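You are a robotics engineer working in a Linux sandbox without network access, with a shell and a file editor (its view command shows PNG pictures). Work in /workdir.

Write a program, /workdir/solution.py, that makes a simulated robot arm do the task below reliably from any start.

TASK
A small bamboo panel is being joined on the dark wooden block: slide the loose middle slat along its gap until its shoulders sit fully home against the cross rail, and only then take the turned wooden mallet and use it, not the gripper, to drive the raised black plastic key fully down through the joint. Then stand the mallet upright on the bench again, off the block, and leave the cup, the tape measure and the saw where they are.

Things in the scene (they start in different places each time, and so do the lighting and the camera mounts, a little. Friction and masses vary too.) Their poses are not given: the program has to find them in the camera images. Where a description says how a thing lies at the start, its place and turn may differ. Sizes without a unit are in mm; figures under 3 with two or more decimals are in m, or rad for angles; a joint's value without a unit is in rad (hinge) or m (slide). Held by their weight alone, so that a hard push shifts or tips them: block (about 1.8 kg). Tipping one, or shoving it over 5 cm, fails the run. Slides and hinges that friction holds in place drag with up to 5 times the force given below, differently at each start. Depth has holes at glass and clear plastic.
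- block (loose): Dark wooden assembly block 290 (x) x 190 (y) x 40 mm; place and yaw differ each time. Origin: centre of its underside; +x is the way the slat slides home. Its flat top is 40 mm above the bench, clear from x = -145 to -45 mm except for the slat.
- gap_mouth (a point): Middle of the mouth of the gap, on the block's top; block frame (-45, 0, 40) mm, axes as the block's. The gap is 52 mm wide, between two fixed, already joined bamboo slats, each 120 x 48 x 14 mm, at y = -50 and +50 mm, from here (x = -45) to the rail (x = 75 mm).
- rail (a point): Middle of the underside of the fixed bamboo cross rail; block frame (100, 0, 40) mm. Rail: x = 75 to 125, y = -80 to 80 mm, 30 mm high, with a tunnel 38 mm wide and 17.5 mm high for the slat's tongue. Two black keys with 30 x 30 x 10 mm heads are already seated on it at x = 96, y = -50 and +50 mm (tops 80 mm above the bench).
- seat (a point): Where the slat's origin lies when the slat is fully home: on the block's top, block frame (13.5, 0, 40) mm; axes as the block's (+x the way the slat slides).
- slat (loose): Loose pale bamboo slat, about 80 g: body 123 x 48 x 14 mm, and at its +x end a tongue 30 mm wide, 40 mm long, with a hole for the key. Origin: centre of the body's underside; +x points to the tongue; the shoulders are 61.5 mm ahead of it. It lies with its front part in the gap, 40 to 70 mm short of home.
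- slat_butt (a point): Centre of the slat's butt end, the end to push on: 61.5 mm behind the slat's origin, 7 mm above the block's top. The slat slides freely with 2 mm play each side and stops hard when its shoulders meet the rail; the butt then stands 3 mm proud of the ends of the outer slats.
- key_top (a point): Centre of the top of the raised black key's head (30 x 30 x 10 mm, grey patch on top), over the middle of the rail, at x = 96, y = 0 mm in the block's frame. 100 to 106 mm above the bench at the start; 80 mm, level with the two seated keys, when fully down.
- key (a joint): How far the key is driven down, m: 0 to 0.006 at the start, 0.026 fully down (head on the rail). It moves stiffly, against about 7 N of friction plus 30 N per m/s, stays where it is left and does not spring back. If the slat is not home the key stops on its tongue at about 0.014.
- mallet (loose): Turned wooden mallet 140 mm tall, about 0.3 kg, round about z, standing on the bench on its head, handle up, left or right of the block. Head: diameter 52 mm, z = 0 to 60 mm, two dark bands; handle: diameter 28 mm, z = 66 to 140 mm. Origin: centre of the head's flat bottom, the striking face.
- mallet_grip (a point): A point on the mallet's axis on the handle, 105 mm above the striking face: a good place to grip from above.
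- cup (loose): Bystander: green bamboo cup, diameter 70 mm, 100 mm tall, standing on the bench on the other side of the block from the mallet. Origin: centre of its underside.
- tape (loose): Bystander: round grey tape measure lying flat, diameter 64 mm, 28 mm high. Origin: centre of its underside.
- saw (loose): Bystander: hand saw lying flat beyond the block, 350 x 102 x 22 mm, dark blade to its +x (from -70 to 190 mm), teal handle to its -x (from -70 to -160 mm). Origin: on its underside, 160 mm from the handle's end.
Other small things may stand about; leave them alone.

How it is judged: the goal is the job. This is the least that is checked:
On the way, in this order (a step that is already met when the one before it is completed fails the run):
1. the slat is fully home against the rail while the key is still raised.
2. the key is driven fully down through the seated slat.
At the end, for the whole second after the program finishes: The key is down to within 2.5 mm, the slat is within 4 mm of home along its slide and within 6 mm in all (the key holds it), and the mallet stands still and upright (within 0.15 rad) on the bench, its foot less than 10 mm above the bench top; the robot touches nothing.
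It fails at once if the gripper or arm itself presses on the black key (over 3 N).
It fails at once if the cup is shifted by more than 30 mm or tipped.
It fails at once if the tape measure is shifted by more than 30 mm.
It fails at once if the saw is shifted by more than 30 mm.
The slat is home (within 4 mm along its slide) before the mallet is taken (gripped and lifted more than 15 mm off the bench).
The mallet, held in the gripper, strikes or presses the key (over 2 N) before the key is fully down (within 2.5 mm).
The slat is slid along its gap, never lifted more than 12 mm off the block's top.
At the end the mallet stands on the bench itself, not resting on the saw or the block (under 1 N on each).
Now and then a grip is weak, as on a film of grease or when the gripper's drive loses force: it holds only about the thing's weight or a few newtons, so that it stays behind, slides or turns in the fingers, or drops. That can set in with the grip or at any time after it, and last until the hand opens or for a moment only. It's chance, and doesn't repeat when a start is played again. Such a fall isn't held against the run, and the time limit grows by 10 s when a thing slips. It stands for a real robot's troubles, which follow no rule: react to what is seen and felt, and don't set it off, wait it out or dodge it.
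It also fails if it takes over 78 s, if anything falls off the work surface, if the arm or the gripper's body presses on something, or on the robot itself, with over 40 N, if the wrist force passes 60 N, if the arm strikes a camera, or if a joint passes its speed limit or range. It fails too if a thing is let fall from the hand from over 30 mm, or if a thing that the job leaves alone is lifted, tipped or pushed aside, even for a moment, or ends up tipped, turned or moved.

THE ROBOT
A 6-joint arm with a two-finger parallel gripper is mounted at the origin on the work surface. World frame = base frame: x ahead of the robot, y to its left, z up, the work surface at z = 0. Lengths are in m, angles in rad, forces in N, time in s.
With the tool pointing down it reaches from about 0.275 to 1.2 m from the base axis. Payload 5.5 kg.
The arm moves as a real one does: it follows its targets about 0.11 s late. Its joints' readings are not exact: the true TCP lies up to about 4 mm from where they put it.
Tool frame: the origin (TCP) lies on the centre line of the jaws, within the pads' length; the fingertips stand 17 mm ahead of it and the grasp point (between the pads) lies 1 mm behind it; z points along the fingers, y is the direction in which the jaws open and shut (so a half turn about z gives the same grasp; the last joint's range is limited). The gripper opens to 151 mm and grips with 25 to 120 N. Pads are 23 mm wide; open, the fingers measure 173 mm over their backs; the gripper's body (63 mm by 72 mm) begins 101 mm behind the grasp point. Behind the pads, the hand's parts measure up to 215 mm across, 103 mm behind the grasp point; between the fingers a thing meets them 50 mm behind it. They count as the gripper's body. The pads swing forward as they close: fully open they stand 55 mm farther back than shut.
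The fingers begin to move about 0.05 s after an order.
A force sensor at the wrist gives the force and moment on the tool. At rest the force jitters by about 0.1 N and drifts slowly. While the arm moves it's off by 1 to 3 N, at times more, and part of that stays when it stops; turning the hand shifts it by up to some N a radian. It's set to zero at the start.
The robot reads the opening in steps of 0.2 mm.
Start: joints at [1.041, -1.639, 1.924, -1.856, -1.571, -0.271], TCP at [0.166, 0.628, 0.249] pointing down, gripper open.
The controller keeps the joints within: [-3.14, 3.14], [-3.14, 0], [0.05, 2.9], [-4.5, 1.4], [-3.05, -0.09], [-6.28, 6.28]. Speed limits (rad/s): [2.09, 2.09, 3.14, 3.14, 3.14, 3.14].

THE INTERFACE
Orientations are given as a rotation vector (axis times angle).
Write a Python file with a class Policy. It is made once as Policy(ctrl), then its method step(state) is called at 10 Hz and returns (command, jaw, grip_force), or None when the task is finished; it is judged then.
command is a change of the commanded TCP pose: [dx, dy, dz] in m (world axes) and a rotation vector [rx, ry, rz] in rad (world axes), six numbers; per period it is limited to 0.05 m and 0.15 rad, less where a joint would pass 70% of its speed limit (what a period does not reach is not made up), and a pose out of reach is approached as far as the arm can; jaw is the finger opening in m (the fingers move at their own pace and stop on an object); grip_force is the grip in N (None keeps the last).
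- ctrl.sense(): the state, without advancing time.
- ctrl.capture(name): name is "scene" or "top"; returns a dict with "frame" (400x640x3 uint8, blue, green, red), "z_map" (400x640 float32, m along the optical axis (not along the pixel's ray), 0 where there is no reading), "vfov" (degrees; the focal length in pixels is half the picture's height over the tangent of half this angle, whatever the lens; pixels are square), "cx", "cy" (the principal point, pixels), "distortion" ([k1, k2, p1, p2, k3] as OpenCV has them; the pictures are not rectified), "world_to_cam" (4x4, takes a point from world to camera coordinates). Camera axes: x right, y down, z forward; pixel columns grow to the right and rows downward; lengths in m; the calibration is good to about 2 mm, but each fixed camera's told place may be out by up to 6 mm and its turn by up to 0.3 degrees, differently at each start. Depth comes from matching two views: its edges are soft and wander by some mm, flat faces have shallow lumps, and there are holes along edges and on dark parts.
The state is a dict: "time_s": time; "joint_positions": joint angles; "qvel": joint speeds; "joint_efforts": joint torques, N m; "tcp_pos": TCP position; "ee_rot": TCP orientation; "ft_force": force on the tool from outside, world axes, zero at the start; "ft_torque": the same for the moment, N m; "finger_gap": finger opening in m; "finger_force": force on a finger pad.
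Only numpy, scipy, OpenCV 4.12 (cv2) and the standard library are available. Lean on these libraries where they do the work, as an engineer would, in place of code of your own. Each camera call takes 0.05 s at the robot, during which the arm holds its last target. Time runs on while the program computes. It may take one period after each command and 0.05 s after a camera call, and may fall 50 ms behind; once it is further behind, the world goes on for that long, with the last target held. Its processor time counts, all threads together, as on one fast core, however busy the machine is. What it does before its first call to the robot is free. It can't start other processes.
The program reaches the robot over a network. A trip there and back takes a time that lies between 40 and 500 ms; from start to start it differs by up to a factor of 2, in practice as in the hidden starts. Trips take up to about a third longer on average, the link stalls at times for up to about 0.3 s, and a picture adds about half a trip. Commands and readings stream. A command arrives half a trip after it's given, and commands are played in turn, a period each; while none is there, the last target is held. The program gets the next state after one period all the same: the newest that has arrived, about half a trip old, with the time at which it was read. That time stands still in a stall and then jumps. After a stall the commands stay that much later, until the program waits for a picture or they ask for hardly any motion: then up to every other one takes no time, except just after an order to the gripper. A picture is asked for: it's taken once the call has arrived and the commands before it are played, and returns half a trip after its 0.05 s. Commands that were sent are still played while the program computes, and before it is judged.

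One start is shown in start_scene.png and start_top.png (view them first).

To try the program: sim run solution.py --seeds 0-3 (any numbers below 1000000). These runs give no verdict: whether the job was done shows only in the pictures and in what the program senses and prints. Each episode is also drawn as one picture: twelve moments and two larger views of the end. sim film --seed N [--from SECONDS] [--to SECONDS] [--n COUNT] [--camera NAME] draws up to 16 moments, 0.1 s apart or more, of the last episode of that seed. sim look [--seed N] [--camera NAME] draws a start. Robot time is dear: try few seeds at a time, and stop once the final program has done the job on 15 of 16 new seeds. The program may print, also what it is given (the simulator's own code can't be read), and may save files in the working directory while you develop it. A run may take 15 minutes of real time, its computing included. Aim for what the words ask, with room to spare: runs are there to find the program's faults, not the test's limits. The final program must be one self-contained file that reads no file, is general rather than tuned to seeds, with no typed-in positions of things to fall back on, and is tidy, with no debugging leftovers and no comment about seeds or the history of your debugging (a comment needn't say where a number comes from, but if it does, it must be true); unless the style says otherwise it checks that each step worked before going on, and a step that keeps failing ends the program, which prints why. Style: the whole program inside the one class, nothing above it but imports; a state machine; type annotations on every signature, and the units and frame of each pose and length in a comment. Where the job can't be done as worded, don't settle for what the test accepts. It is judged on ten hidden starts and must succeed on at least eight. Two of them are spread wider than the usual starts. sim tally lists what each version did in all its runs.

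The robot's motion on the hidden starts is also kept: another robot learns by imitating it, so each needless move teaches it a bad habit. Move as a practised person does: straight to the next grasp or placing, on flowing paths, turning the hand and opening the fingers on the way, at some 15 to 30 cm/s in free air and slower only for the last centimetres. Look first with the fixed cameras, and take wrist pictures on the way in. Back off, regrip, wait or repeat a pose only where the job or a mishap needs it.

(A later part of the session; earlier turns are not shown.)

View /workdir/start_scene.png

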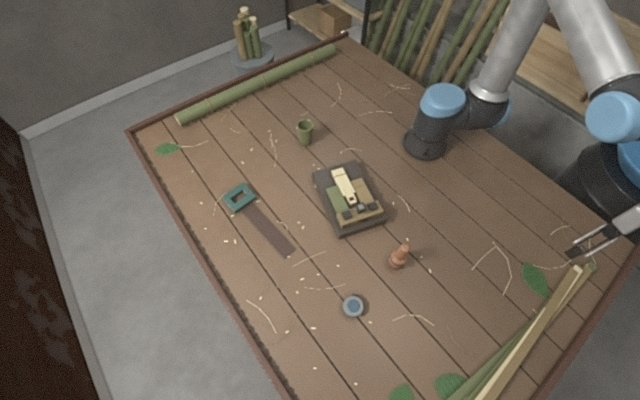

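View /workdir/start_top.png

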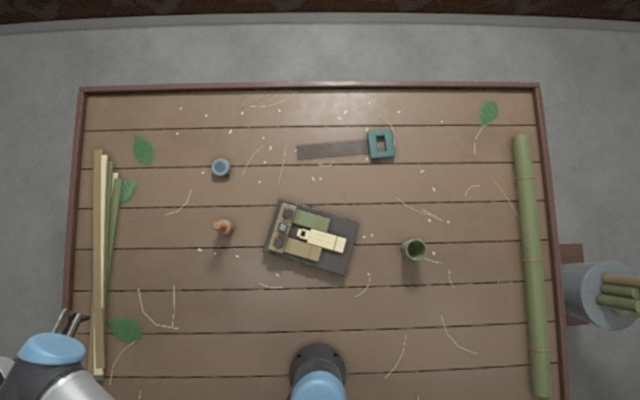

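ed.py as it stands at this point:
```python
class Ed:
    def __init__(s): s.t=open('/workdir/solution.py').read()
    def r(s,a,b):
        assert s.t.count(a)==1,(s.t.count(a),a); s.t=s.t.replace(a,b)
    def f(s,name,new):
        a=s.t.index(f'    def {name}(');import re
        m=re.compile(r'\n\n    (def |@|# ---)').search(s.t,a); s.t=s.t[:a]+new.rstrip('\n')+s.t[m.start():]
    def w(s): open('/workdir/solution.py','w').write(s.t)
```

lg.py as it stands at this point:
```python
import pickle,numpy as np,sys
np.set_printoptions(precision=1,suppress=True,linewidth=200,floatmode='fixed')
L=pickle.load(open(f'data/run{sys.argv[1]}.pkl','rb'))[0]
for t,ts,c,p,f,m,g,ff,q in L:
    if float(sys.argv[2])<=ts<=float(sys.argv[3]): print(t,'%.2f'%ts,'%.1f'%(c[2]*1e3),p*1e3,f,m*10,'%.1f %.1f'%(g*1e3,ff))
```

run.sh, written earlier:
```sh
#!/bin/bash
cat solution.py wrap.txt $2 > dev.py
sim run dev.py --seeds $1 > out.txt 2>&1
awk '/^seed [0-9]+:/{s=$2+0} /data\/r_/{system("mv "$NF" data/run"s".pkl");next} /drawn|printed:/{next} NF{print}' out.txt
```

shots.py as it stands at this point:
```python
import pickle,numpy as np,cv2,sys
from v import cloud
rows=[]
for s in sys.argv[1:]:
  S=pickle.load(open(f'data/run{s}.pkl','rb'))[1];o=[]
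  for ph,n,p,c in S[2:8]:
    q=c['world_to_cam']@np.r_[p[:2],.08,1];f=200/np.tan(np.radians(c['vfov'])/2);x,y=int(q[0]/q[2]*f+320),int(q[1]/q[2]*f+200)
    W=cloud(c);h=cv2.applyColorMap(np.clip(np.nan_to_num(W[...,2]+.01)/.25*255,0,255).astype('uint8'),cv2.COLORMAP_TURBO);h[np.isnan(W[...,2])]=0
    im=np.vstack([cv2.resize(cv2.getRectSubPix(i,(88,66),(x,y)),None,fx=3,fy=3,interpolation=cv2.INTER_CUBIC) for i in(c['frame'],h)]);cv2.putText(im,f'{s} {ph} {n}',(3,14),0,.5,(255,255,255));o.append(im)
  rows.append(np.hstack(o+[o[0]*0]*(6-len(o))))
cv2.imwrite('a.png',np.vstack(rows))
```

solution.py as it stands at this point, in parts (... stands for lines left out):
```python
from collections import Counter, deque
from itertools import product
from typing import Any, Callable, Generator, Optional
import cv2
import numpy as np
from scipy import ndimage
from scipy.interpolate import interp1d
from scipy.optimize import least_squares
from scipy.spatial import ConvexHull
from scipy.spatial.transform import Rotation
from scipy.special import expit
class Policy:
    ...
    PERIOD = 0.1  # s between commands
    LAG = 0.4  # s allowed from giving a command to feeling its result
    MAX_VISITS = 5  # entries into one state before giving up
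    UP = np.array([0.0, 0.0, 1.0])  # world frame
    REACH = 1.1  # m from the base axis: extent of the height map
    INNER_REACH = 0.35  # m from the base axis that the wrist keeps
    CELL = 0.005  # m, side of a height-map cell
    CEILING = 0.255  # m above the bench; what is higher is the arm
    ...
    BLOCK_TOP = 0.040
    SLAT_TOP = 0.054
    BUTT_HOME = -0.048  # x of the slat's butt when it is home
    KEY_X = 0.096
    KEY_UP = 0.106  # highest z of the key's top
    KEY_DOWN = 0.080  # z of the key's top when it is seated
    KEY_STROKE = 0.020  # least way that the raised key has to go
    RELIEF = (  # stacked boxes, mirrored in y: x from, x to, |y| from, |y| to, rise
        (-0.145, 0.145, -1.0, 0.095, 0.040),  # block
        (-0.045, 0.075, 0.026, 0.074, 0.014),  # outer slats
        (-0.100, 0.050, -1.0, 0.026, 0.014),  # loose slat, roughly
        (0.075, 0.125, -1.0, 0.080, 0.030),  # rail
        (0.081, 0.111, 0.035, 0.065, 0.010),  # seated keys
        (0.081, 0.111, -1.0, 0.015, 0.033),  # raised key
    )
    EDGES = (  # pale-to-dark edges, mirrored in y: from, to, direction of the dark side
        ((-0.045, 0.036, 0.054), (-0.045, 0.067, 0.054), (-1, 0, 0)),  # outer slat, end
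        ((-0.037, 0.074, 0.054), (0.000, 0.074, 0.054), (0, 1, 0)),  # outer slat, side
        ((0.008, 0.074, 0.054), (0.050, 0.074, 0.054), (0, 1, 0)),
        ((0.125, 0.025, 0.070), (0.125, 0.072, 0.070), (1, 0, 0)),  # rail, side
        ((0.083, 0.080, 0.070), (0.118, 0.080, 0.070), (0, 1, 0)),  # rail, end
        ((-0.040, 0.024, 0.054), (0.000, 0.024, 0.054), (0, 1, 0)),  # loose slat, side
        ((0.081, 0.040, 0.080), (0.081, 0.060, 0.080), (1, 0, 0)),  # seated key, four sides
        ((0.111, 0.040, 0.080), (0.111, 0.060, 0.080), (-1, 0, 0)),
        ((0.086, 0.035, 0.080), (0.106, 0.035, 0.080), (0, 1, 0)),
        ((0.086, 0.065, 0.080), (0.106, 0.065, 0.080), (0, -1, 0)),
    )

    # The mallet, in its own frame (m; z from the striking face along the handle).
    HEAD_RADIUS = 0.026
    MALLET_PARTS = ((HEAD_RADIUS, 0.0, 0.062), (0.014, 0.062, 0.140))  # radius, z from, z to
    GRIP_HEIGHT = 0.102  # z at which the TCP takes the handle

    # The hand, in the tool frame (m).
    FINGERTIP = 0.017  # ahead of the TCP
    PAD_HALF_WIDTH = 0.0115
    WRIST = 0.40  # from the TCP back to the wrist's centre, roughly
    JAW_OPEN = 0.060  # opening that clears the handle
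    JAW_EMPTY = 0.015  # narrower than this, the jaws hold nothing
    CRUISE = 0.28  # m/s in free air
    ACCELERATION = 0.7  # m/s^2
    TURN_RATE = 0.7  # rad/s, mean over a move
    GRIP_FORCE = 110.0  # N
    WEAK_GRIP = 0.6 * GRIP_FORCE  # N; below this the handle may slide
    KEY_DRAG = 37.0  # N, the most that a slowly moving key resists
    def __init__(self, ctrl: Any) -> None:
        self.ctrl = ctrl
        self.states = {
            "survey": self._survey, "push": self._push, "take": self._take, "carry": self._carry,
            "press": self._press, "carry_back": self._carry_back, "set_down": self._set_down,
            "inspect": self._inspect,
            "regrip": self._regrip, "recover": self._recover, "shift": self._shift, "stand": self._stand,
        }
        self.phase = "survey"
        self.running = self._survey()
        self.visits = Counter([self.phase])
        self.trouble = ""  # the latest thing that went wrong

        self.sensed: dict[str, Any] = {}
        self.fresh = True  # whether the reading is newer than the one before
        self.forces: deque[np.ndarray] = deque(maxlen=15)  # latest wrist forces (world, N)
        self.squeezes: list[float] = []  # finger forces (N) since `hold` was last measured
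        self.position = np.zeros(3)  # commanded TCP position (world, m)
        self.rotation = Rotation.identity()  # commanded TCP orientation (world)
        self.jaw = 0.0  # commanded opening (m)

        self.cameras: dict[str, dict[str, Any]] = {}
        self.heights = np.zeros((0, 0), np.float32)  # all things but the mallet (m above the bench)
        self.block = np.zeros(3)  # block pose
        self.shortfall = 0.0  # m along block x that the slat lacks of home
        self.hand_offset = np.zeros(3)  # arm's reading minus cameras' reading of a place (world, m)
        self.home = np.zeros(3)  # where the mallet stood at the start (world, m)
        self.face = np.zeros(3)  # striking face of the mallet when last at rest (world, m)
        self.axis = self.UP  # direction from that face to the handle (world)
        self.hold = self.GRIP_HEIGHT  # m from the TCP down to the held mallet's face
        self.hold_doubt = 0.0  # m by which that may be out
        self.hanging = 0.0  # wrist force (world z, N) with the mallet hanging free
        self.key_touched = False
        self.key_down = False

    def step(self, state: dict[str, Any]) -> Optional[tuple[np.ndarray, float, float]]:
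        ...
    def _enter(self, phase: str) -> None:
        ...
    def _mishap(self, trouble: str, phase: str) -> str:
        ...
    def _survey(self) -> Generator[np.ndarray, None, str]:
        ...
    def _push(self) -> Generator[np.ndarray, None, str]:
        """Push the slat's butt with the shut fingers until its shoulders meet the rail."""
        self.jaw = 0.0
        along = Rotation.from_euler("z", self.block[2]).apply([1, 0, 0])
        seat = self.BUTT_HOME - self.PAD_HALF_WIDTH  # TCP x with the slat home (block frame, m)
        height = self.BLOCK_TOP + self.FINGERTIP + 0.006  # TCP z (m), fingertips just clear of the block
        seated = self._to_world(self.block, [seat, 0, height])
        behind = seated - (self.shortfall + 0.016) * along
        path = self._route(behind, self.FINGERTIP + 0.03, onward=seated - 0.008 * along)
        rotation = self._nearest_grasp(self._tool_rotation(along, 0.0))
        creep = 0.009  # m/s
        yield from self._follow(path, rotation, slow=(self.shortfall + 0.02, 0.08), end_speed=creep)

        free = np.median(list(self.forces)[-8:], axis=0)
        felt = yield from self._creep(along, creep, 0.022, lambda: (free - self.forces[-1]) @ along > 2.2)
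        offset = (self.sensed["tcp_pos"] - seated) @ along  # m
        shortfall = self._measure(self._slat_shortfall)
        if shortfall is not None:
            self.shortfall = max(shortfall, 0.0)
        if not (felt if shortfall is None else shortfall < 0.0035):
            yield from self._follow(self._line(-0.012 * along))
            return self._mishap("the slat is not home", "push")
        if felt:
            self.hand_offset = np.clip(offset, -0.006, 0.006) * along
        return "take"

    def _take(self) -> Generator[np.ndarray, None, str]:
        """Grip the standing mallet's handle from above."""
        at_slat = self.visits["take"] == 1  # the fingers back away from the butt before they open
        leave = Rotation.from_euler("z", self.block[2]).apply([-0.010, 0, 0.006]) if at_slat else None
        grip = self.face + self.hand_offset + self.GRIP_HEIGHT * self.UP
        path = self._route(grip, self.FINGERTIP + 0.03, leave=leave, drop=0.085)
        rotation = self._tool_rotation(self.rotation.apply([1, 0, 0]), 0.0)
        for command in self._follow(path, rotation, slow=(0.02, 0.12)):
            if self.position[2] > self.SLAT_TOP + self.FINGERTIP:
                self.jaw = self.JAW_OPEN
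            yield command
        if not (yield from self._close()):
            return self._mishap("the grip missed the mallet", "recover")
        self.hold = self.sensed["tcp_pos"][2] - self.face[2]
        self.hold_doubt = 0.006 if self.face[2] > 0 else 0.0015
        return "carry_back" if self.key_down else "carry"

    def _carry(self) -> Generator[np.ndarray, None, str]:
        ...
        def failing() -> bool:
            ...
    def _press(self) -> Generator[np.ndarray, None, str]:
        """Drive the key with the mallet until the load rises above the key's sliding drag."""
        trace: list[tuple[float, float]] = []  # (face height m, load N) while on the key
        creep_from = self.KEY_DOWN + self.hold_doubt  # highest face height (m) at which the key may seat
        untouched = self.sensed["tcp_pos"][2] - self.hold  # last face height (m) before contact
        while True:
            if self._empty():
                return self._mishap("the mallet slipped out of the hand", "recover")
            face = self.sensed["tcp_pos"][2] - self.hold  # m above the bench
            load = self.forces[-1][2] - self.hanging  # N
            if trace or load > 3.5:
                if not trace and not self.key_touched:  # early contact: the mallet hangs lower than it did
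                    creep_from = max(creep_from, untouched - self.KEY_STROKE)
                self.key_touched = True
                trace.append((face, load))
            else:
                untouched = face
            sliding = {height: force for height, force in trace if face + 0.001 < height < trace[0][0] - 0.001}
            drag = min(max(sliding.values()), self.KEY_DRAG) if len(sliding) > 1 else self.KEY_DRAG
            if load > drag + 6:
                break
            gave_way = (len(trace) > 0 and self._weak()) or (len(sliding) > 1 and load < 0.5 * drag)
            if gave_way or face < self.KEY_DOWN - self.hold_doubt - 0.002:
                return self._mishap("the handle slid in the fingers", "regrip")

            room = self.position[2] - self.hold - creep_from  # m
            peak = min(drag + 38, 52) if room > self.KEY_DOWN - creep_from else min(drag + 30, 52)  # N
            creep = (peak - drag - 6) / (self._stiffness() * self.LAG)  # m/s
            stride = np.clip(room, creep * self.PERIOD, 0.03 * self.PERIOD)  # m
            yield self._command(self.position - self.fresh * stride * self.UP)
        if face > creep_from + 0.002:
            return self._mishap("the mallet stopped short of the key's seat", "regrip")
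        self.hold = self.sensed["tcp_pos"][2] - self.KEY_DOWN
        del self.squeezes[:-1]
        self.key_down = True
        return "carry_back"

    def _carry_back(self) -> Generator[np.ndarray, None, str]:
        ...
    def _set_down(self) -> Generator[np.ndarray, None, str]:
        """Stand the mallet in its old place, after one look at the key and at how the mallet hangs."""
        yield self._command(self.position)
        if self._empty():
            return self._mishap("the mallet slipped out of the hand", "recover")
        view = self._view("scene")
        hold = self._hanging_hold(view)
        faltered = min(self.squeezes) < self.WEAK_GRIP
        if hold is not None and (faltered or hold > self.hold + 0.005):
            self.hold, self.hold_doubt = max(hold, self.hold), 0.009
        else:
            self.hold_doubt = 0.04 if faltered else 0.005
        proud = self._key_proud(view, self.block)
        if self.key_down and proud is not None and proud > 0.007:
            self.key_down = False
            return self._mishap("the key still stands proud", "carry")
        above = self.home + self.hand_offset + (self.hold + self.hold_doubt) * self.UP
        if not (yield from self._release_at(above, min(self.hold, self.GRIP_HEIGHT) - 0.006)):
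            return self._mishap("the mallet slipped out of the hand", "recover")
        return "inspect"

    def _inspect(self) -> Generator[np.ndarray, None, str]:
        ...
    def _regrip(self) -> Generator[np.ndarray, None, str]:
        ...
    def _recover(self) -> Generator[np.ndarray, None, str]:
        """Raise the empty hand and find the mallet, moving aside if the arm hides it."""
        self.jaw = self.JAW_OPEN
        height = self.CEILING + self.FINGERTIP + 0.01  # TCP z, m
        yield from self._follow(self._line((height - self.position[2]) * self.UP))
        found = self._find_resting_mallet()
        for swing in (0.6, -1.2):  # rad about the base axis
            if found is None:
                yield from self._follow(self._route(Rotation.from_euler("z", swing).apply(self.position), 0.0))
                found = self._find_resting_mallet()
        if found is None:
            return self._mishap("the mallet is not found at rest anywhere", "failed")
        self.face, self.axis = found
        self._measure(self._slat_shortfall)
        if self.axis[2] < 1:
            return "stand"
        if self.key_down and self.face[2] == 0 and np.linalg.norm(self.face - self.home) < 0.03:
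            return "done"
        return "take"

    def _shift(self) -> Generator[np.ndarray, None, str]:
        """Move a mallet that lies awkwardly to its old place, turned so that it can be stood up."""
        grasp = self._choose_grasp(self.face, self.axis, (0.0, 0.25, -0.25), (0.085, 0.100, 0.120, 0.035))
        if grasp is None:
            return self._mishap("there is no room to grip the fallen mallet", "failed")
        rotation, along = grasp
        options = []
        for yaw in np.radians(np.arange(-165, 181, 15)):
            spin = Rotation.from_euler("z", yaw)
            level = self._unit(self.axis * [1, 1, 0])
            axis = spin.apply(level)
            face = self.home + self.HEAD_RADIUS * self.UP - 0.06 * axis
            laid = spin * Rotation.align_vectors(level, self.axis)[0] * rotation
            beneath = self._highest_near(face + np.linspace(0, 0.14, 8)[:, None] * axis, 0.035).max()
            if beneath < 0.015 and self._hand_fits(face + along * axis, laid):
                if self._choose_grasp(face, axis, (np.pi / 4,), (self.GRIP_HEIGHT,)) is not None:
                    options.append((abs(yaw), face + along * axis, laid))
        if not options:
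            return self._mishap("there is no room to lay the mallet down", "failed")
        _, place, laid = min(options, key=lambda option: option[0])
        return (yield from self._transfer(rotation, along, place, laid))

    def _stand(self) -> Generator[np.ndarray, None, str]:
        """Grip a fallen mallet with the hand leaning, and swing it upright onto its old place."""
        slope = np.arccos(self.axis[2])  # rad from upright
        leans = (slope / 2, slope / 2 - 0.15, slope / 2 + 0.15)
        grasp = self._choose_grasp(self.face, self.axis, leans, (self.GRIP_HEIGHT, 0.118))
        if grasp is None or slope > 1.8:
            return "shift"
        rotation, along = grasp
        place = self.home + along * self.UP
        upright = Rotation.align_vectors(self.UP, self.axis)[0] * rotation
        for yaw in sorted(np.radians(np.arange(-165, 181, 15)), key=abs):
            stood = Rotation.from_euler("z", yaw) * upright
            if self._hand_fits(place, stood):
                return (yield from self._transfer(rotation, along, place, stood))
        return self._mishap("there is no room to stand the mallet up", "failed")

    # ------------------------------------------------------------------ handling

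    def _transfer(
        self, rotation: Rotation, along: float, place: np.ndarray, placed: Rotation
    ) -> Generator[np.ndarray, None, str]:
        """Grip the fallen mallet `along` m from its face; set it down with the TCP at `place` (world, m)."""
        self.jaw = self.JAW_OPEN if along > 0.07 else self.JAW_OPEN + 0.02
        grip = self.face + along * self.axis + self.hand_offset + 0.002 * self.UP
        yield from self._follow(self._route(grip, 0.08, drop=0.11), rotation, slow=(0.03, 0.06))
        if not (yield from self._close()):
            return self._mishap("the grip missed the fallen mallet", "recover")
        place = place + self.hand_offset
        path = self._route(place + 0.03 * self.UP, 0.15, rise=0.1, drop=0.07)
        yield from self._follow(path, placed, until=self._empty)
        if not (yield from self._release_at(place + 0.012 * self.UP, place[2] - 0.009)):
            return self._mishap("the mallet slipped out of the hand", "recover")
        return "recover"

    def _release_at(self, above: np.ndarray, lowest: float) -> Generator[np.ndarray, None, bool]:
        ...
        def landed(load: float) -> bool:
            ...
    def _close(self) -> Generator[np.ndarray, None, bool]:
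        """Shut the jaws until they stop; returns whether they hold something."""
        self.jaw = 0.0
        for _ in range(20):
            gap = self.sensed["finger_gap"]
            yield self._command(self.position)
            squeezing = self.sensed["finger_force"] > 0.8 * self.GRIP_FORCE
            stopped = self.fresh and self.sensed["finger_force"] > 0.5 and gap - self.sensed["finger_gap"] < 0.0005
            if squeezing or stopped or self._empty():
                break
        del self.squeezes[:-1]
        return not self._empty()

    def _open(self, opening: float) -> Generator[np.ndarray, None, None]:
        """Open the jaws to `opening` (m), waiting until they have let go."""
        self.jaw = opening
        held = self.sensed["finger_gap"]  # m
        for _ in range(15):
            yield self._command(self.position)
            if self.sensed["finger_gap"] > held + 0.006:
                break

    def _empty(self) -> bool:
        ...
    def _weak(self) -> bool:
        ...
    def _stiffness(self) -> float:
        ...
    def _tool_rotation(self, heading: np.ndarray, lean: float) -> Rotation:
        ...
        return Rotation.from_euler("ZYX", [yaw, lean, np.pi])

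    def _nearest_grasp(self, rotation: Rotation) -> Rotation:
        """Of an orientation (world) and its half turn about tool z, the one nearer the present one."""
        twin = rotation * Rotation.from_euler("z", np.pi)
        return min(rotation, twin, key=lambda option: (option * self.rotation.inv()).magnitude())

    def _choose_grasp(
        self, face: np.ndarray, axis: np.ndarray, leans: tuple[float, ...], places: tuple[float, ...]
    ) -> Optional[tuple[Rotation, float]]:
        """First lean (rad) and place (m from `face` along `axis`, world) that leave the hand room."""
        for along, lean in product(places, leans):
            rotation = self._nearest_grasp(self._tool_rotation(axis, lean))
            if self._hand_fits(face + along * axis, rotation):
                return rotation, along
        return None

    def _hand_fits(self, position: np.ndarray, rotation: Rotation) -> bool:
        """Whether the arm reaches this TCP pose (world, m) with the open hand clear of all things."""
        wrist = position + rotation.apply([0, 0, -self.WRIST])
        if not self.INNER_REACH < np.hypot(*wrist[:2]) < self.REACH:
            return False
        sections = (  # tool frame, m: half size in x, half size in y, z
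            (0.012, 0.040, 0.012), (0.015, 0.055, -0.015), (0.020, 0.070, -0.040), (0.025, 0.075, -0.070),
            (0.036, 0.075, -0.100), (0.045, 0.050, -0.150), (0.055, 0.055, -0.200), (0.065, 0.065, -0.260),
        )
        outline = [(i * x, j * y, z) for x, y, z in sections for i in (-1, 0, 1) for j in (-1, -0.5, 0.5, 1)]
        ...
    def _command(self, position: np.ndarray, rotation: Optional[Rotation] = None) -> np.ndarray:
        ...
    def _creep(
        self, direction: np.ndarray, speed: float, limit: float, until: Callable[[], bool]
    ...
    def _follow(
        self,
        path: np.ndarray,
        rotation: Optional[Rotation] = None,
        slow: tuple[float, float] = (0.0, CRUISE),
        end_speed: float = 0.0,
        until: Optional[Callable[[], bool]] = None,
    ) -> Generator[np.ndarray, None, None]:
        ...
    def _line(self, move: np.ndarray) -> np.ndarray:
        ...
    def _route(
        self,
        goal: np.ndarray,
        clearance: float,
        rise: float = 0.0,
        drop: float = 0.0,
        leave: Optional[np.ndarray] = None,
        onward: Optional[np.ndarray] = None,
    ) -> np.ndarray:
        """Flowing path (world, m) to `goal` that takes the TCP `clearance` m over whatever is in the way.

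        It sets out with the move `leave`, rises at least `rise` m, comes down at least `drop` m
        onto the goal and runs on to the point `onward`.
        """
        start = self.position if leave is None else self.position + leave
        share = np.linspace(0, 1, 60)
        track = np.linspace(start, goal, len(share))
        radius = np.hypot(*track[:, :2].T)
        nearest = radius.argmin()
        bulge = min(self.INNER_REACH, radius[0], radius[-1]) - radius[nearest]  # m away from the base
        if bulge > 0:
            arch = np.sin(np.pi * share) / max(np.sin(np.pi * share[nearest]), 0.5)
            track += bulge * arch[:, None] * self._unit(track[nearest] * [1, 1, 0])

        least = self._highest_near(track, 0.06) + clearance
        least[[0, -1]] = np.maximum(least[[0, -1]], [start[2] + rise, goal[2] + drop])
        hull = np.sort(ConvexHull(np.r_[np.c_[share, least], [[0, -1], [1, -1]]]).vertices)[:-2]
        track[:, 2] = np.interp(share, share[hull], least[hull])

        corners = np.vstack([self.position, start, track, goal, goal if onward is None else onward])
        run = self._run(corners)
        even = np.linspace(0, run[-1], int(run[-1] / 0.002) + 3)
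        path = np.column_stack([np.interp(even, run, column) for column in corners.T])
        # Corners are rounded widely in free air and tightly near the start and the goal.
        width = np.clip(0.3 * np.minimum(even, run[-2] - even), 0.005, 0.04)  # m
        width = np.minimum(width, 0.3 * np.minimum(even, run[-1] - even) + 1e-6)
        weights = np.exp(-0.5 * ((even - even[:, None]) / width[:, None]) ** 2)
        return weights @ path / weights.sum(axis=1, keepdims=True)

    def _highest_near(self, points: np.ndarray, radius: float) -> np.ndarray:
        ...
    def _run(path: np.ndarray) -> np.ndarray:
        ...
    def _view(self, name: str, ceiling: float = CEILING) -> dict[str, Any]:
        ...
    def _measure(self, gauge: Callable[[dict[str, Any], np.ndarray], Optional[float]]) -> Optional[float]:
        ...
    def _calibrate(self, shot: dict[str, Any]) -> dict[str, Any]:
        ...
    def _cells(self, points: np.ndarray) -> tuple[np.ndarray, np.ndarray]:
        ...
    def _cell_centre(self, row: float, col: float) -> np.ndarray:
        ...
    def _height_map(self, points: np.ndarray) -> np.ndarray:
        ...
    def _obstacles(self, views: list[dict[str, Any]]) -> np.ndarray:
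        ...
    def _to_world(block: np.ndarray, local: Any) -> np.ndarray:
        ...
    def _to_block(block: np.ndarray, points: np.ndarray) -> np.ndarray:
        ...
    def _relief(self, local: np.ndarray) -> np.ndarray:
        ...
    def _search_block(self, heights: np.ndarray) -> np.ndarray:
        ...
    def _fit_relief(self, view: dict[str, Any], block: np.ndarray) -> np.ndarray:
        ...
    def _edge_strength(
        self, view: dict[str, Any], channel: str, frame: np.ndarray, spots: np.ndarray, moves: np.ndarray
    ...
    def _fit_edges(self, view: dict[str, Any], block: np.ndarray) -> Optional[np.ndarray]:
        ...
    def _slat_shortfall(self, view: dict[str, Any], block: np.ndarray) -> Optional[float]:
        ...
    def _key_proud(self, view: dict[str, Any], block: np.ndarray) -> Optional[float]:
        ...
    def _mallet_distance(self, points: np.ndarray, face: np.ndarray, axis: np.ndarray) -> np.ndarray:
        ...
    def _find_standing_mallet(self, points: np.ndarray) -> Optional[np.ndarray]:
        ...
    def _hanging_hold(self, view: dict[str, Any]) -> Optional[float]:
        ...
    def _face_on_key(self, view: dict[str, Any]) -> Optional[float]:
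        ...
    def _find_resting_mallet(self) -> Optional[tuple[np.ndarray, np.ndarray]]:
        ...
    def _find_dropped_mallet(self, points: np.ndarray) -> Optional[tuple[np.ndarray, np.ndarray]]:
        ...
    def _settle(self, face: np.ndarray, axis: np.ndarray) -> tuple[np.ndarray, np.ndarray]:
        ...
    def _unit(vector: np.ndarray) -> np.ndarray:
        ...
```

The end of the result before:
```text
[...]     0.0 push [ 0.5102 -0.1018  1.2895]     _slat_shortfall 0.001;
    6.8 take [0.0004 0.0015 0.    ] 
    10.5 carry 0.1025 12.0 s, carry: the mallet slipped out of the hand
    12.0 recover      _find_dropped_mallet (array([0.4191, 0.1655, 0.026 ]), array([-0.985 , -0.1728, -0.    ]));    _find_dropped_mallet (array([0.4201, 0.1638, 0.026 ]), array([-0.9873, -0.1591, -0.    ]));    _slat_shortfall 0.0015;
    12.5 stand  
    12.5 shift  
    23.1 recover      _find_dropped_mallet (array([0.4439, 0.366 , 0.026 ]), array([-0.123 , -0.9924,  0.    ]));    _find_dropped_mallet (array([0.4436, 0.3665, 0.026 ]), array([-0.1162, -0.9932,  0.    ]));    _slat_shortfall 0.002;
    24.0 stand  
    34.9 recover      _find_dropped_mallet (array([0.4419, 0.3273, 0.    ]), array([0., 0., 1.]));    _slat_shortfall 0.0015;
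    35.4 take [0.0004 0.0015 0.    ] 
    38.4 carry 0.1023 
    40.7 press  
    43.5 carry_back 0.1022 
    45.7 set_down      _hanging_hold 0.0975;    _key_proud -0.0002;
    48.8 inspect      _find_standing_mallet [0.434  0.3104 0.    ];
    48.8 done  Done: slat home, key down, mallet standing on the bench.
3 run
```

```bash
cd /workdir; grep picture out.txt; sim film --seed 10 --from 11 --to 36 --n 16; python3 - <<'E'
import cv2,re,numpy as np
f=re.findall(r'picture: (\S+)',open('out.txt').read())
cv2.imwrite('a.png',np.vstack([cv2.imread(x)[675:] for x in f if not x.endswith('_10.png')]))
E
cp $(ls -t pics/part* | head -1) b.png
```

View /workdir/a.png

View /workdir/b.png

```text
seed 3 drawn, picture: /workdir/pics/film_25_3.png
seed 5 drawn, picture: /workdir/pics/film_25_5.png
seed 10 drawn, picture: /workdir/pics/film_25_10.png
picture: /workdir/pics/part_1_10.png
```

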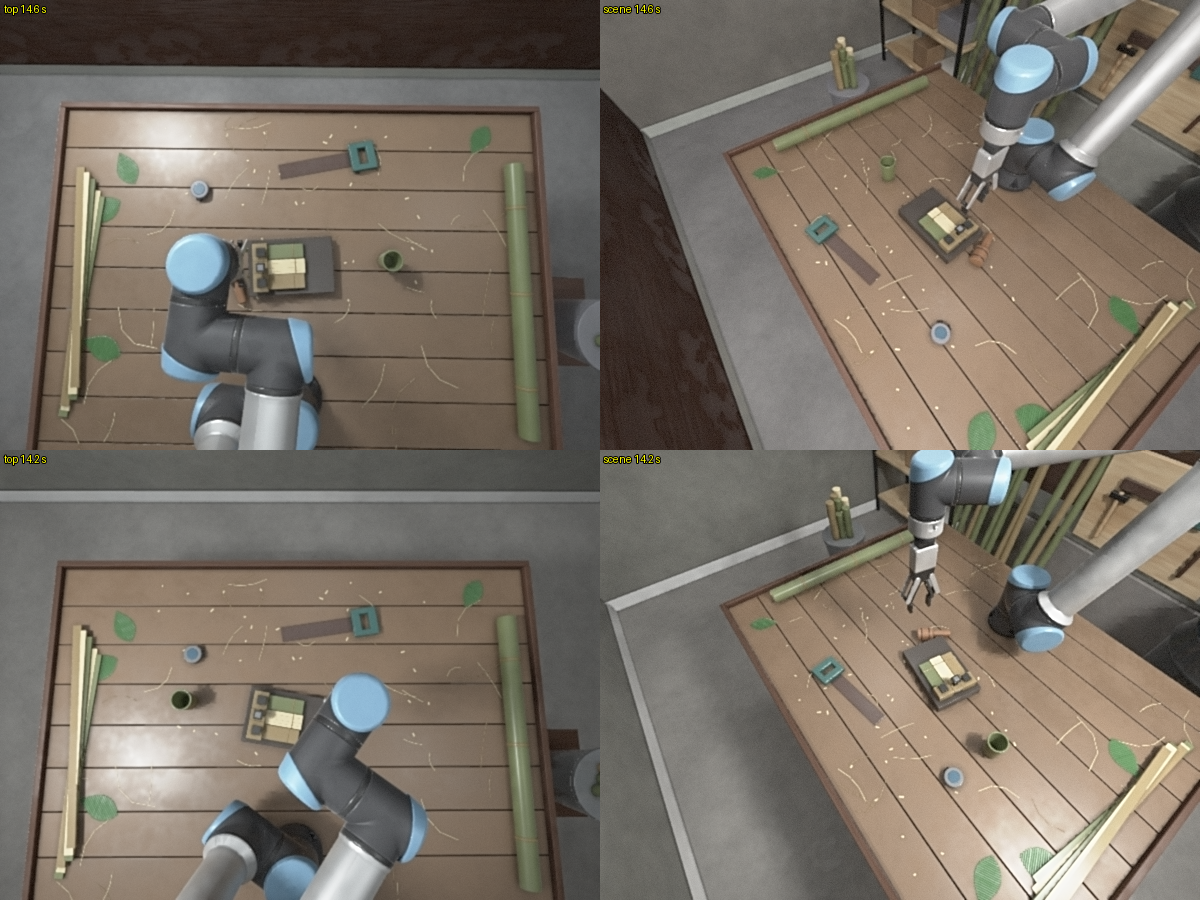

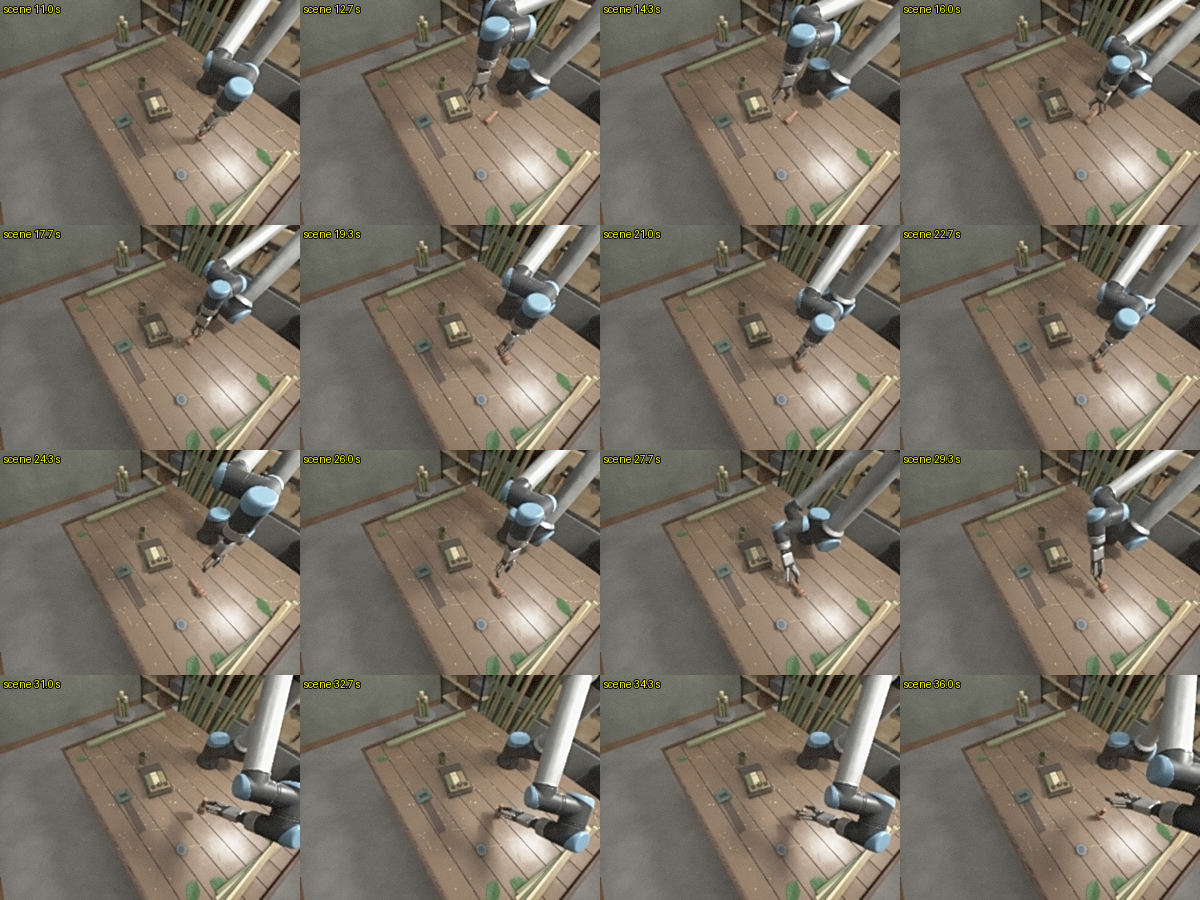

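```bash
cd /workdir; python3 - <<'E'
from ed import Ed
e=Ed()
e.r("INNER_REACH = 0.35","INNER_REACH = 0.33")
e.r('''    JAW_EMPTY''','''    JAW_LOOSE = 0.046  # opening that only just clears it
    JAW_EMPTY''')
e.r("self._open(0.045)","self._open(self.JAW_LOOSE)")
e.r("self.jaw = self.JAW_OPEN if along > 0.07 else self.JAW_OPEN + 0.02","self.jaw = self.JAW_LOOSE")
e.r('self._open(max(self.JAW_OPEN, self.sensed["finger_gap"] + 0.03))','self._open(self.JAW_OPEN)')
e.r("(0.0, 0.25, -0.25), (0.085, 0.100, 0.120, 0.035)","(0.0, 0.2, -0.2, 0.5, -0.5), (0.09, 0.105, 0.12, 0.13)")
e.r('''            (0.012, 0.040, 0.012), (0.015, 0.055, -0.015), (0.020, 0.070, -0.040), (0.025, 0.075, -0.070),
            (0.036, 0.075, -0.100),''','''            (0.012, 0.035, 0.012), (0.015, 0.050, -0.015), (0.020, 0.060, -0.040), (0.025, 0.065, -0.070),
            (0.036, 0.065, -0.100),''')
e.w()
E
./run.sh 3,5 f1.txt
cat > f2.txt <<'E'
    hit=0
    def fault(s,r):
        if s.phase=='press' and s.hit==0 and s.key_touched: s.hit=1
        if s.hit==1:
            if r[1]>.03: s.hit=2
            else: return r[0],.0285,r[2]
        return r
E
./run.sh 4 f2.txt
cat > f3.txt <<'E'
    hit=0
    def _weak(s): return False
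    def fault(s,r):
        if s.phase=='press' and s.hit==0 and s.n>=6: s.hit=1
        if s.phase=='carry_back' and s.hit==2: s.hit=3
        if s.hit in(1,3):
            if r[1]>.03 or (s.hit==3 and s.n>5): s.hit+=1
            else: return r[0],.0285,r[2]
        return r
E
./run.sh 6 f3.txt
```

```text
seed 3: ran (14.57 s, 0.4 s of it while the program computed)
  peaks (forces smoothed over 0.04 s; joint_speed as a share of its limit): {'wrist_N': 10.24, 'joint_speed': 0.36}
        _slat_shortfall 0.0685;    _slat_shortfall 0.0695;    _find_standing_mallet [0.5371 0.3883 0.    ];
    0.0 push [0.4368 0.0169 1.6413]     _slat_shortfall 0.001;
    6.3 take [-0.  0.  0.] 
    9.9 carry 0.1026 11.5 s, carry: the mallet slipped out of the hand
    11.5 recover      _find_dropped_mallet (array([0.4374, 0.2272, 0.026 ]), array([-0.9361, -0.3518, -0.    ]));    _find_dropped_mallet (array([0.4342, 0.2276, 0.026 ]), array([-0.9309, -0.3654, -0.    ]));    _slat_shortfall 0.001;
    12.0 stand  
    12.0 shift  12.0 s, shift: there is no room to grip the fallen mallet
    12.0 failed  Giving up: there is no room to grip the fallen mallet.
seed 5: ran (52.11 s, 0.72 s of it while the program computed)
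  peaks (forces smoothed over 0.04 s; joint_speed as a share of its limit): {'wrist_N': 25.32, 'joint_speed': 0.4}
        _slat_shortfall 0.0685;    _slat_shortfall 0.0695;    _find_standing_mallet [ 0.4517 -0.3534  0.    ];
    0.0 push [0.4402 0.0194 1.4005]     _slat_shortfall 0.0005;
    6.4 take [0.0001 0.0007 0.    ] 
    9.6 carry 0.1026 11.1 s, carry: the mallet slipped out of the hand
    11.1 recover      _find_dropped_mallet (array([ 0.3919, -0.1771,  0.026 ]), array([-0.8257,  0.5641, -0.    ]));    _find_dropped_mallet (array([ 0.3918, -0.1782,  0.026 ]), array([-0.8331,  0.5531, -0.    ]));    _slat_shortfall 0.002;
    11.7 stand  
    11.7 shift  
    22.6 recover      _find_dropped_mallet (array([ 0.5101, -0.3543,  0.026 ]), array([-0.9998,  0.0204, -0.    ]));    _find_dropped_mallet (array([ 0.5109, -0.3576,  0.026 ]), array([-0.9986,  0.053 , -0.    ]));    _slat_shortfall 0.002;
    23.5 stand  
    34.9 recover      _find_dropped_mallet (array([ 0.4527, -0.3537,  0.    ]), array([0., 0., 1.]));    _slat_shortfall 0.002;
    35.4 take [0.0001 0.0007 0.    ] 
    38.6 carry 0.1025 
    41.4 press  
    44.6 carry_back 0.1024 
    47.3 set_down      _hanging_hold 0.1025;    _key_proud -0.0004;
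    50.5 inspect      _find_standing_mallet [ 0.4531 -0.3533  0.    ];
    50.5 done  Done: slat home, key down, mallet standing on the bench.
2 run
seed 4: ran (22.4 s, 0.12 s of it while the program computed)
  peaks (forces smoothed over 0.04 s; joint_speed as a share of its limit): {'wrist_N': 24.86, 'joint_speed': 0.29}
        _slat_shortfall 0.0525;    _slat_shortfall 0.0535;    _find_standing_mallet [ 0.4162 -0.1932  0.    ];
    0.0 push [0.5987 0.1062 1.2342]     _slat_shortfall 0.001;
    6.0 take [0.0003 0.0009 0.    ] 
    9.0 carry 0.1027 
    11.6 press  12.7 s, press: the handle slid in the fingers
    12.7 regrip      _face_on_key 0.098;
    13.7 press  
    15.0 carry_back 0.1044 
    17.6 set_down      _hanging_hold 0.102;    _key_proud -0.0005;
    20.9 inspect      _find_standing_mallet [ 0.4152 -0.1966  0.    ];
    20.9 done  Done: slat home, key down, mallet standing on the bench.
1 run
seed 6: ran (50.73 s, 0.35 s of it while the program computed)
  peaks (forces smoothed over 0.04 s; joint_speed as a share of its limit): {'wrist_N': 24.45, 'joint_speed': 0.35}
        _slat_shortfall 0.0415;    _slat_shortfall 0.042;    _find_standing_mallet [ 0.4204 -0.3414  0.    ];
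    0.0 push [ 0.4935 -0.0287  1.4692]     _slat_shortfall 0.0015;
    6.2 take [0.0001 0.0013 0.    ] 
    9.2 carry 0.1027 
    11.7 press  
    14.7 carry_back 0.1006 
    17.1 set_down      _hanging_hold None;    _key_proud None;
    26.1 inspect      _find_standing_mallet None;    _find_standing_mallet None;26.1 s, inspect: the mallet is not seen standing in its place
    26.1 recover      _find_dropped_mallet (array([0.5038, 0.0727, 0.1001]), array([0., 0., 1.]));    _slat_shortfall 0.002;
    27.1 take [0.0001 0.0013 0.    ] 
    30.8 carry_back 0.1024 
    31.7 set_down  31.8 s, set_down: the mallet slipped out of the hand
    31.8 recover      _find_dropped_mallet (array([0.5019, 0.071 , 0.1004]), array([0., 0., 1.]));    _slat_shortfall 0.002;
    32.3 take [0.0001 0.0013 0.    ] 
    35.0 carry_back 0.1024 
    37.6 set_down      _hanging_hold 0.0985;    _key_proud 0.0175;37.7 s, set_down: the key still stands proud
    37.7 carry 0.1024 
    40.4 press  
    43.2 carry_back 0.1028 
    45.8 set_down      _hanging_hold 0.0985;    _key_proud -0.0004;
    49.1 inspect      _find_standing_mallet [ 0.421  -0.3433  0.    ];
    49.1 done  Done: slat home, key down, mallet standing on the bench.
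1 run
```

```bash
cd /workdir; python3 - <<'E'
from ed import Ed
e=Ed()
e.r('''        self.hold = self.sensed["tcp_pos"][2] - self.KEY_DOWN
''','''        if min(sliding.values(), default=drag) < 9:  # so light a drag may be the handle sliding up to the palm
            yield self._command(np.r_[self.position[:2], self.sensed["tcp_pos"][2]])
            seen = self._face_on_key(self._view("scene"))  # m above the bench
            if seen is not None and seen > self.KEY_DOWN + 0.008:
                return self._mishap("the handle slid in the fingers", "regrip")
        self.hold = self.sensed["tcp_pos"][2] - self.KEY_DOWN
''')
e.r('''        self._measure(self._slat_shortfall)
        if self.axis[2] < 1:
            return "stand"
''','''        proud = self._measure(self._key_proud)
        if max(proud or 0.0, self.face[2] - self.KEY_DOWN) > self.KEY_PROUD:
            self.key_down = False
        if self.axis[2] < 1:
            return "stand"
        if not self.key_down and self.face[2] == 0:
            self.shortfall = self._measure(self._slat_shortfall) or 0.0
            if self.shortfall > self.SLAT_SHORT:
                return self._mishap("the slat was knocked out of its seat", "push")
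''')
e.r("proud > 0.007","proud > self.KEY_PROUD")
e.r("shortfall < 0.0035)","shortfall < self.SLAT_SHORT)")
e.r('''    RELIEF = (''','''    SLAT_SHORT = 0.0037  # a slat seen farther than this from home is not home
    KEY_PROUD = 0.007  # a key seen higher than this above its neighbours is not down
    RELIEF = (''')
e.r('at_slat = self.visits["take"] == 1','at_slat = self.position[2] < self.SLAT_TOP + self.FINGERTIP')
e.r("  # the fingers back away from the butt before they open","  # then back away from the butt first")
e.r('''        least = self._highest_near(track, 0.06) + clearance
''','''        least = self._highest_near(track, 0.06) + clearance  # TCP z, m
        if not self.holding:
            beside = np.linalg.norm(track[:, :2] - self.face[:2], axis=1) < 0.08
            top = self.face[2] + max(self.MALLET_LENGTH * self.axis[2], self.HEAD_RADIUS)  # m
            least[beside] = np.maximum(least[beside], top + clearance)
''')
e.r('''    MALLET_PARTS = ((HEAD_RADIUS, 0.0, 0.062), (0.014, 0.062, 0.140))''','''    MALLET_LENGTH = 0.140
    MALLET_PARTS = ((HEAD_RADIUS, 0.0, 0.062), (0.014, 0.062, MALLET_LENGTH))''')
e.r('''        self.hold = self.GRIP_HEIGHT  #''','''        self.holding = False
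        self.hold = self.GRIP_HEIGHT  #''')
e.r('''        del self.squeezes[:-1]
        return not self._empty()''','''        del self.squeezes[:-1]
        self.holding = not self._empty()
        return self.holding''')
e.r('''        self.jaw = opening
''','''        self.jaw, self.holding = opening, False
''')
e.r('''        self.jaw = self.JAW_OPEN
        height = self.CEILING''','''        self.jaw, self.holding = self.JAW_OPEN, False
        height = self.CEILING''')
e.r("leave=leave, drop=0.085)","leave=leave)")
e.f('_choose_grasp','''    def _choose_grasp(
        self, face: np.ndarray, axis: np.ndarray, leans: tuple[float, ...], places: tuple[float, ...]
    ) -> Optional[tuple[np.ndarray, Rotation, float]]:
        """First grasp of a fallen mallet that leaves the hand room: TCP pose (world, m) and its place.

        `leans` are in rad; `places` are in m from `face` (world, m) along `axis` (world).
        """
        side = self._unit(np.cross(self.UP, axis))
        for aside, along, lean in product((0.0, 0.005, -0.005), places, leans):
            position = face + along * axis + aside * side + 0.003 * self.UP
            rotation = self._nearest_grasp(self._tool_rotation(axis, lean))
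            if self._hand_fits(position, rotation):
                return position, rotation, along
        return None
''')
e.t=e.t.replace("rotation, along = grasp","grip, rotation, along = grasp").replace("self._transfer(rotation, along, ","self._transfer(grip, rotation, ")
e.r("self, rotation: Rotation, along: float, place","self, grip: np.ndarray, rotation: Rotation, place")
e.r('''Grip the fallen mallet `along` m from its face; set it down with the TCP at `place` (world, m).''','''Grip the fallen mallet at one TCP pose and set it down at another (world, m).''')
e.r('''        grip = self.face + along * self.axis + self.hand_offset + 0.002 * self.UP
''','''        grip, place = grip + self.hand_offset, place + self.hand_offset
''')
e.r('''        place = place + self.hand_offset
''','')
e.w()
E
cat > t6.py <<'E'
import pickle,sys,numpy as np
from solution import *
class C:
    def capture(s,n): return s.d[n]
L,S,H=pickle.load(open('data/run3.pkl','rb'))
c=C();c.d={S[0][1]:S[0][3],S[1][1]:S[1][3]};p=Policy(c);list(p._survey())
print(p._choose_grasp(np.array([.4342,.2276,.026]),np.array([-.9309,-.3654,0]),(0,.2,-.2,.5,-.5),(.09,.105,.12,.13)))
for s in(1,2,5,7,8,9,10):
    L=pickle.load(open(f'data/run{s}.pkl','rb'))[0];f=np.array([l[4][2] for l in L if l[0]=='press']);print(s,'drag',np.median(f[f>f[:4].mean()+4])-np.median(f[:5]))
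# 1-D model of the press: spring arm, friction key, delay and stalls
rng=np.random.default_rng(0);import io,contextlib
for drag in(7,12,20,28,35):
  out=[]
  for k in range(150):
    r=rng.uniform(.38,.72);p=Policy(None);p._face_on_key=lambda v:.08;p._view=lambda n:None
    slide=rng.choice([0,0,rng.uniform(0,.015)]);err=rng.uniform(-.0007,.0007)+slide;key=rng.uniform(.1,.106);z=tg=.2205
    st=lambda t,F:dict(time_s=t,tcp_pos=np.array([r,0,z+F*1.8e-4*r*r*ks]),ee_rot=np.array([np.pi,0,0]),ft_force=np.array([0,0,F-3+rng.normal(0,.25)]),finger_gap=.024,finger_force=110)
    ks=rng.uniform(.85,1.1);K=1/(1.8e-4*r*r*ks+1e-5);p.hanging=-3;p.hold=.1025;p.hold_doubt=.0015;p.phase='press';p.running=p._press()
    q=[0.]*1;hist=[st(0,0)]*8;pk=0;stall=0;cur=hist[-1];d=rng.integers(3,9)
    for i in range(300):
        if stall==0 and rng.random()<.03: stall=rng.integers(1,4)
        if not stall: cur=hist[-d]
        p._enter=lambda ph:setattr(p,'phase','end:'+ph)
        with contextlib.redirect_stdout(io.StringIO()): o=p.step(cur)
        q.append(o[0][2] if o else .003)
        u=0
        if stall: stall-=1
        else:
            u=q.pop(0)
            if len(q)>1 and abs(u)<.0006 and abs(q[0])<.0006: u+=q.pop(0)
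        for j in range(10):
            tg+=u/10;z+=(tg-z)/7;F=max(0,K*(key-(z-.1025-err)))
            if F>drag: key=max(.08,key-(F-drag)/(K+150/.01));F=K*(key-(z-.1025-err))
            pk=max(pk,F-3);hist.append(st(i*.1+j*.01+.01,F))
        if o: T=i*.1
        if not o and F==0: break
    out.append((pk,T,key<.0803,p.phase=='end:carry_back'))
  o=np.array(out);print(drag,'peak max %.0f'%o[:,0].max(),'time mean/max %.1f %.1f'%(o[:,1].mean(),o[:,1].max()),'down',o[:,2].mean(),'accepted',o[:,3].mean())
E
python3 t6.py
```

```text
None
1 drag 12.018740838187208
2 drag 7.6957541336017705
5 drag 11.842917535136891
7 drag 11.933466461077273
8 drag 12.283404103698555
9 drag 12.487515647623136
10 drag 12.039263362399556
7 peak max 58 time mean/max 2.7 4.6 down 1.0 accepted 1.0
12 peak max 47 time mean/max 2.8 4.7 down 1.0 accepted 1.0
20 peak max 46 time mean/max 3.2 7.0 down 1.0 accepted 1.0
28 peak max 47 time mean/max 5.0 10.2 down 1.0 accepted 1.0
35 peak max 48 time mean/max 6.8 14.4 down 1.0 accepted 1.0
```

```bash
cd /workdir; python3 lg.py 2 14.6 15.6; cat > t7.py <<'E'
exec(open('t6.py').read().split('print(p._choose')[0])
np.set_printoptions(precision=3,suppress=True,linewidth=200)
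f=np.array([.4342,.2276,.026]);a=np.array([-.9309,-.3654,0])
for al in(.03,.08,.09,.13): print(al,p._to_block(p.block,f+al*a))
for y in(.06,.08,.1): print(p.heights[p._cells(p._to_world(p.block,[[x,y,0] for x in np.arange(.115,.17,.005)]))])
E
python3 t7.py
```

```text
press 14.66 217.7 [642.2 125.4 233.7] [ 0.3  0.5 -2.6] [-0.2 -0.3  0.0] 23.9 111.2
press 14.76 214.7 [642.2 125.3 225.8] [-0.3 -0.1 -3.3] [ 0.2 -0.1  0.0] 23.9 111.2
press 14.85 211.7 [642.1 125.3 220.4] [-0.2 -0.1 -4.3] [ 0.2  0.1 -0.1] 23.9 111.2
press 14.96 208.7 [642.2 125.3 216.7] [-0.6 -0.5 -3.2] [0.1 0.1 0.0] 23.9 111.2
press 15.06 205.7 [642.2 125.3 213.7] [-0.3 -0.4 -3.0] [ 0.2 -0.1  0.1] 23.9 111.2
press 15.15 202.7 [642.2 125.3 211.0] [-0.2  0.1 -2.9] [ 0.2 -0.1  0.0] 23.9 111.2
press 15.26 199.7 [642.2 125.3 207.7] [-0.7  0.1 -3.4] [ 0.0 -0.2 -0.1] 23.9 111.2
press 15.36 196.7 [642.6 125.3 205.2] [-1.8  0.4  5.3] [1.0 7.2 0.1] 23.9 112.0
press 15.46 193.7 [642.7 125.2 202.4] [-1.8 -0.1  4.9] [ 1.0  7.8 -0.0] 23.9 112.0
press 15.56 190.7 [642.7 125.2 199.4] [-2.1 -0.1  5.0] [ 0.9  7.8 -0.0] 23.9 112.0
0.03 [0.201 0.016 0.026]
0.08 [0.186 0.064 0.026]
0.09 [0.183 0.074 0.026]
0.13 [0.171 0.112 0.026]
[0.074 0.071 0.067 0.054 0.046 0.042 0.04  0.024 0.02  0.012 0.    0.   ]
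[0.06  0.056 0.052 0.047 0.045 0.041 0.034 0.02  0.013 0.    0.    0.   ]
[0.03  0.025 0.025 0.025 0.025 0.025 0.014 0.011 0.    0.    0.    0.   ]
```

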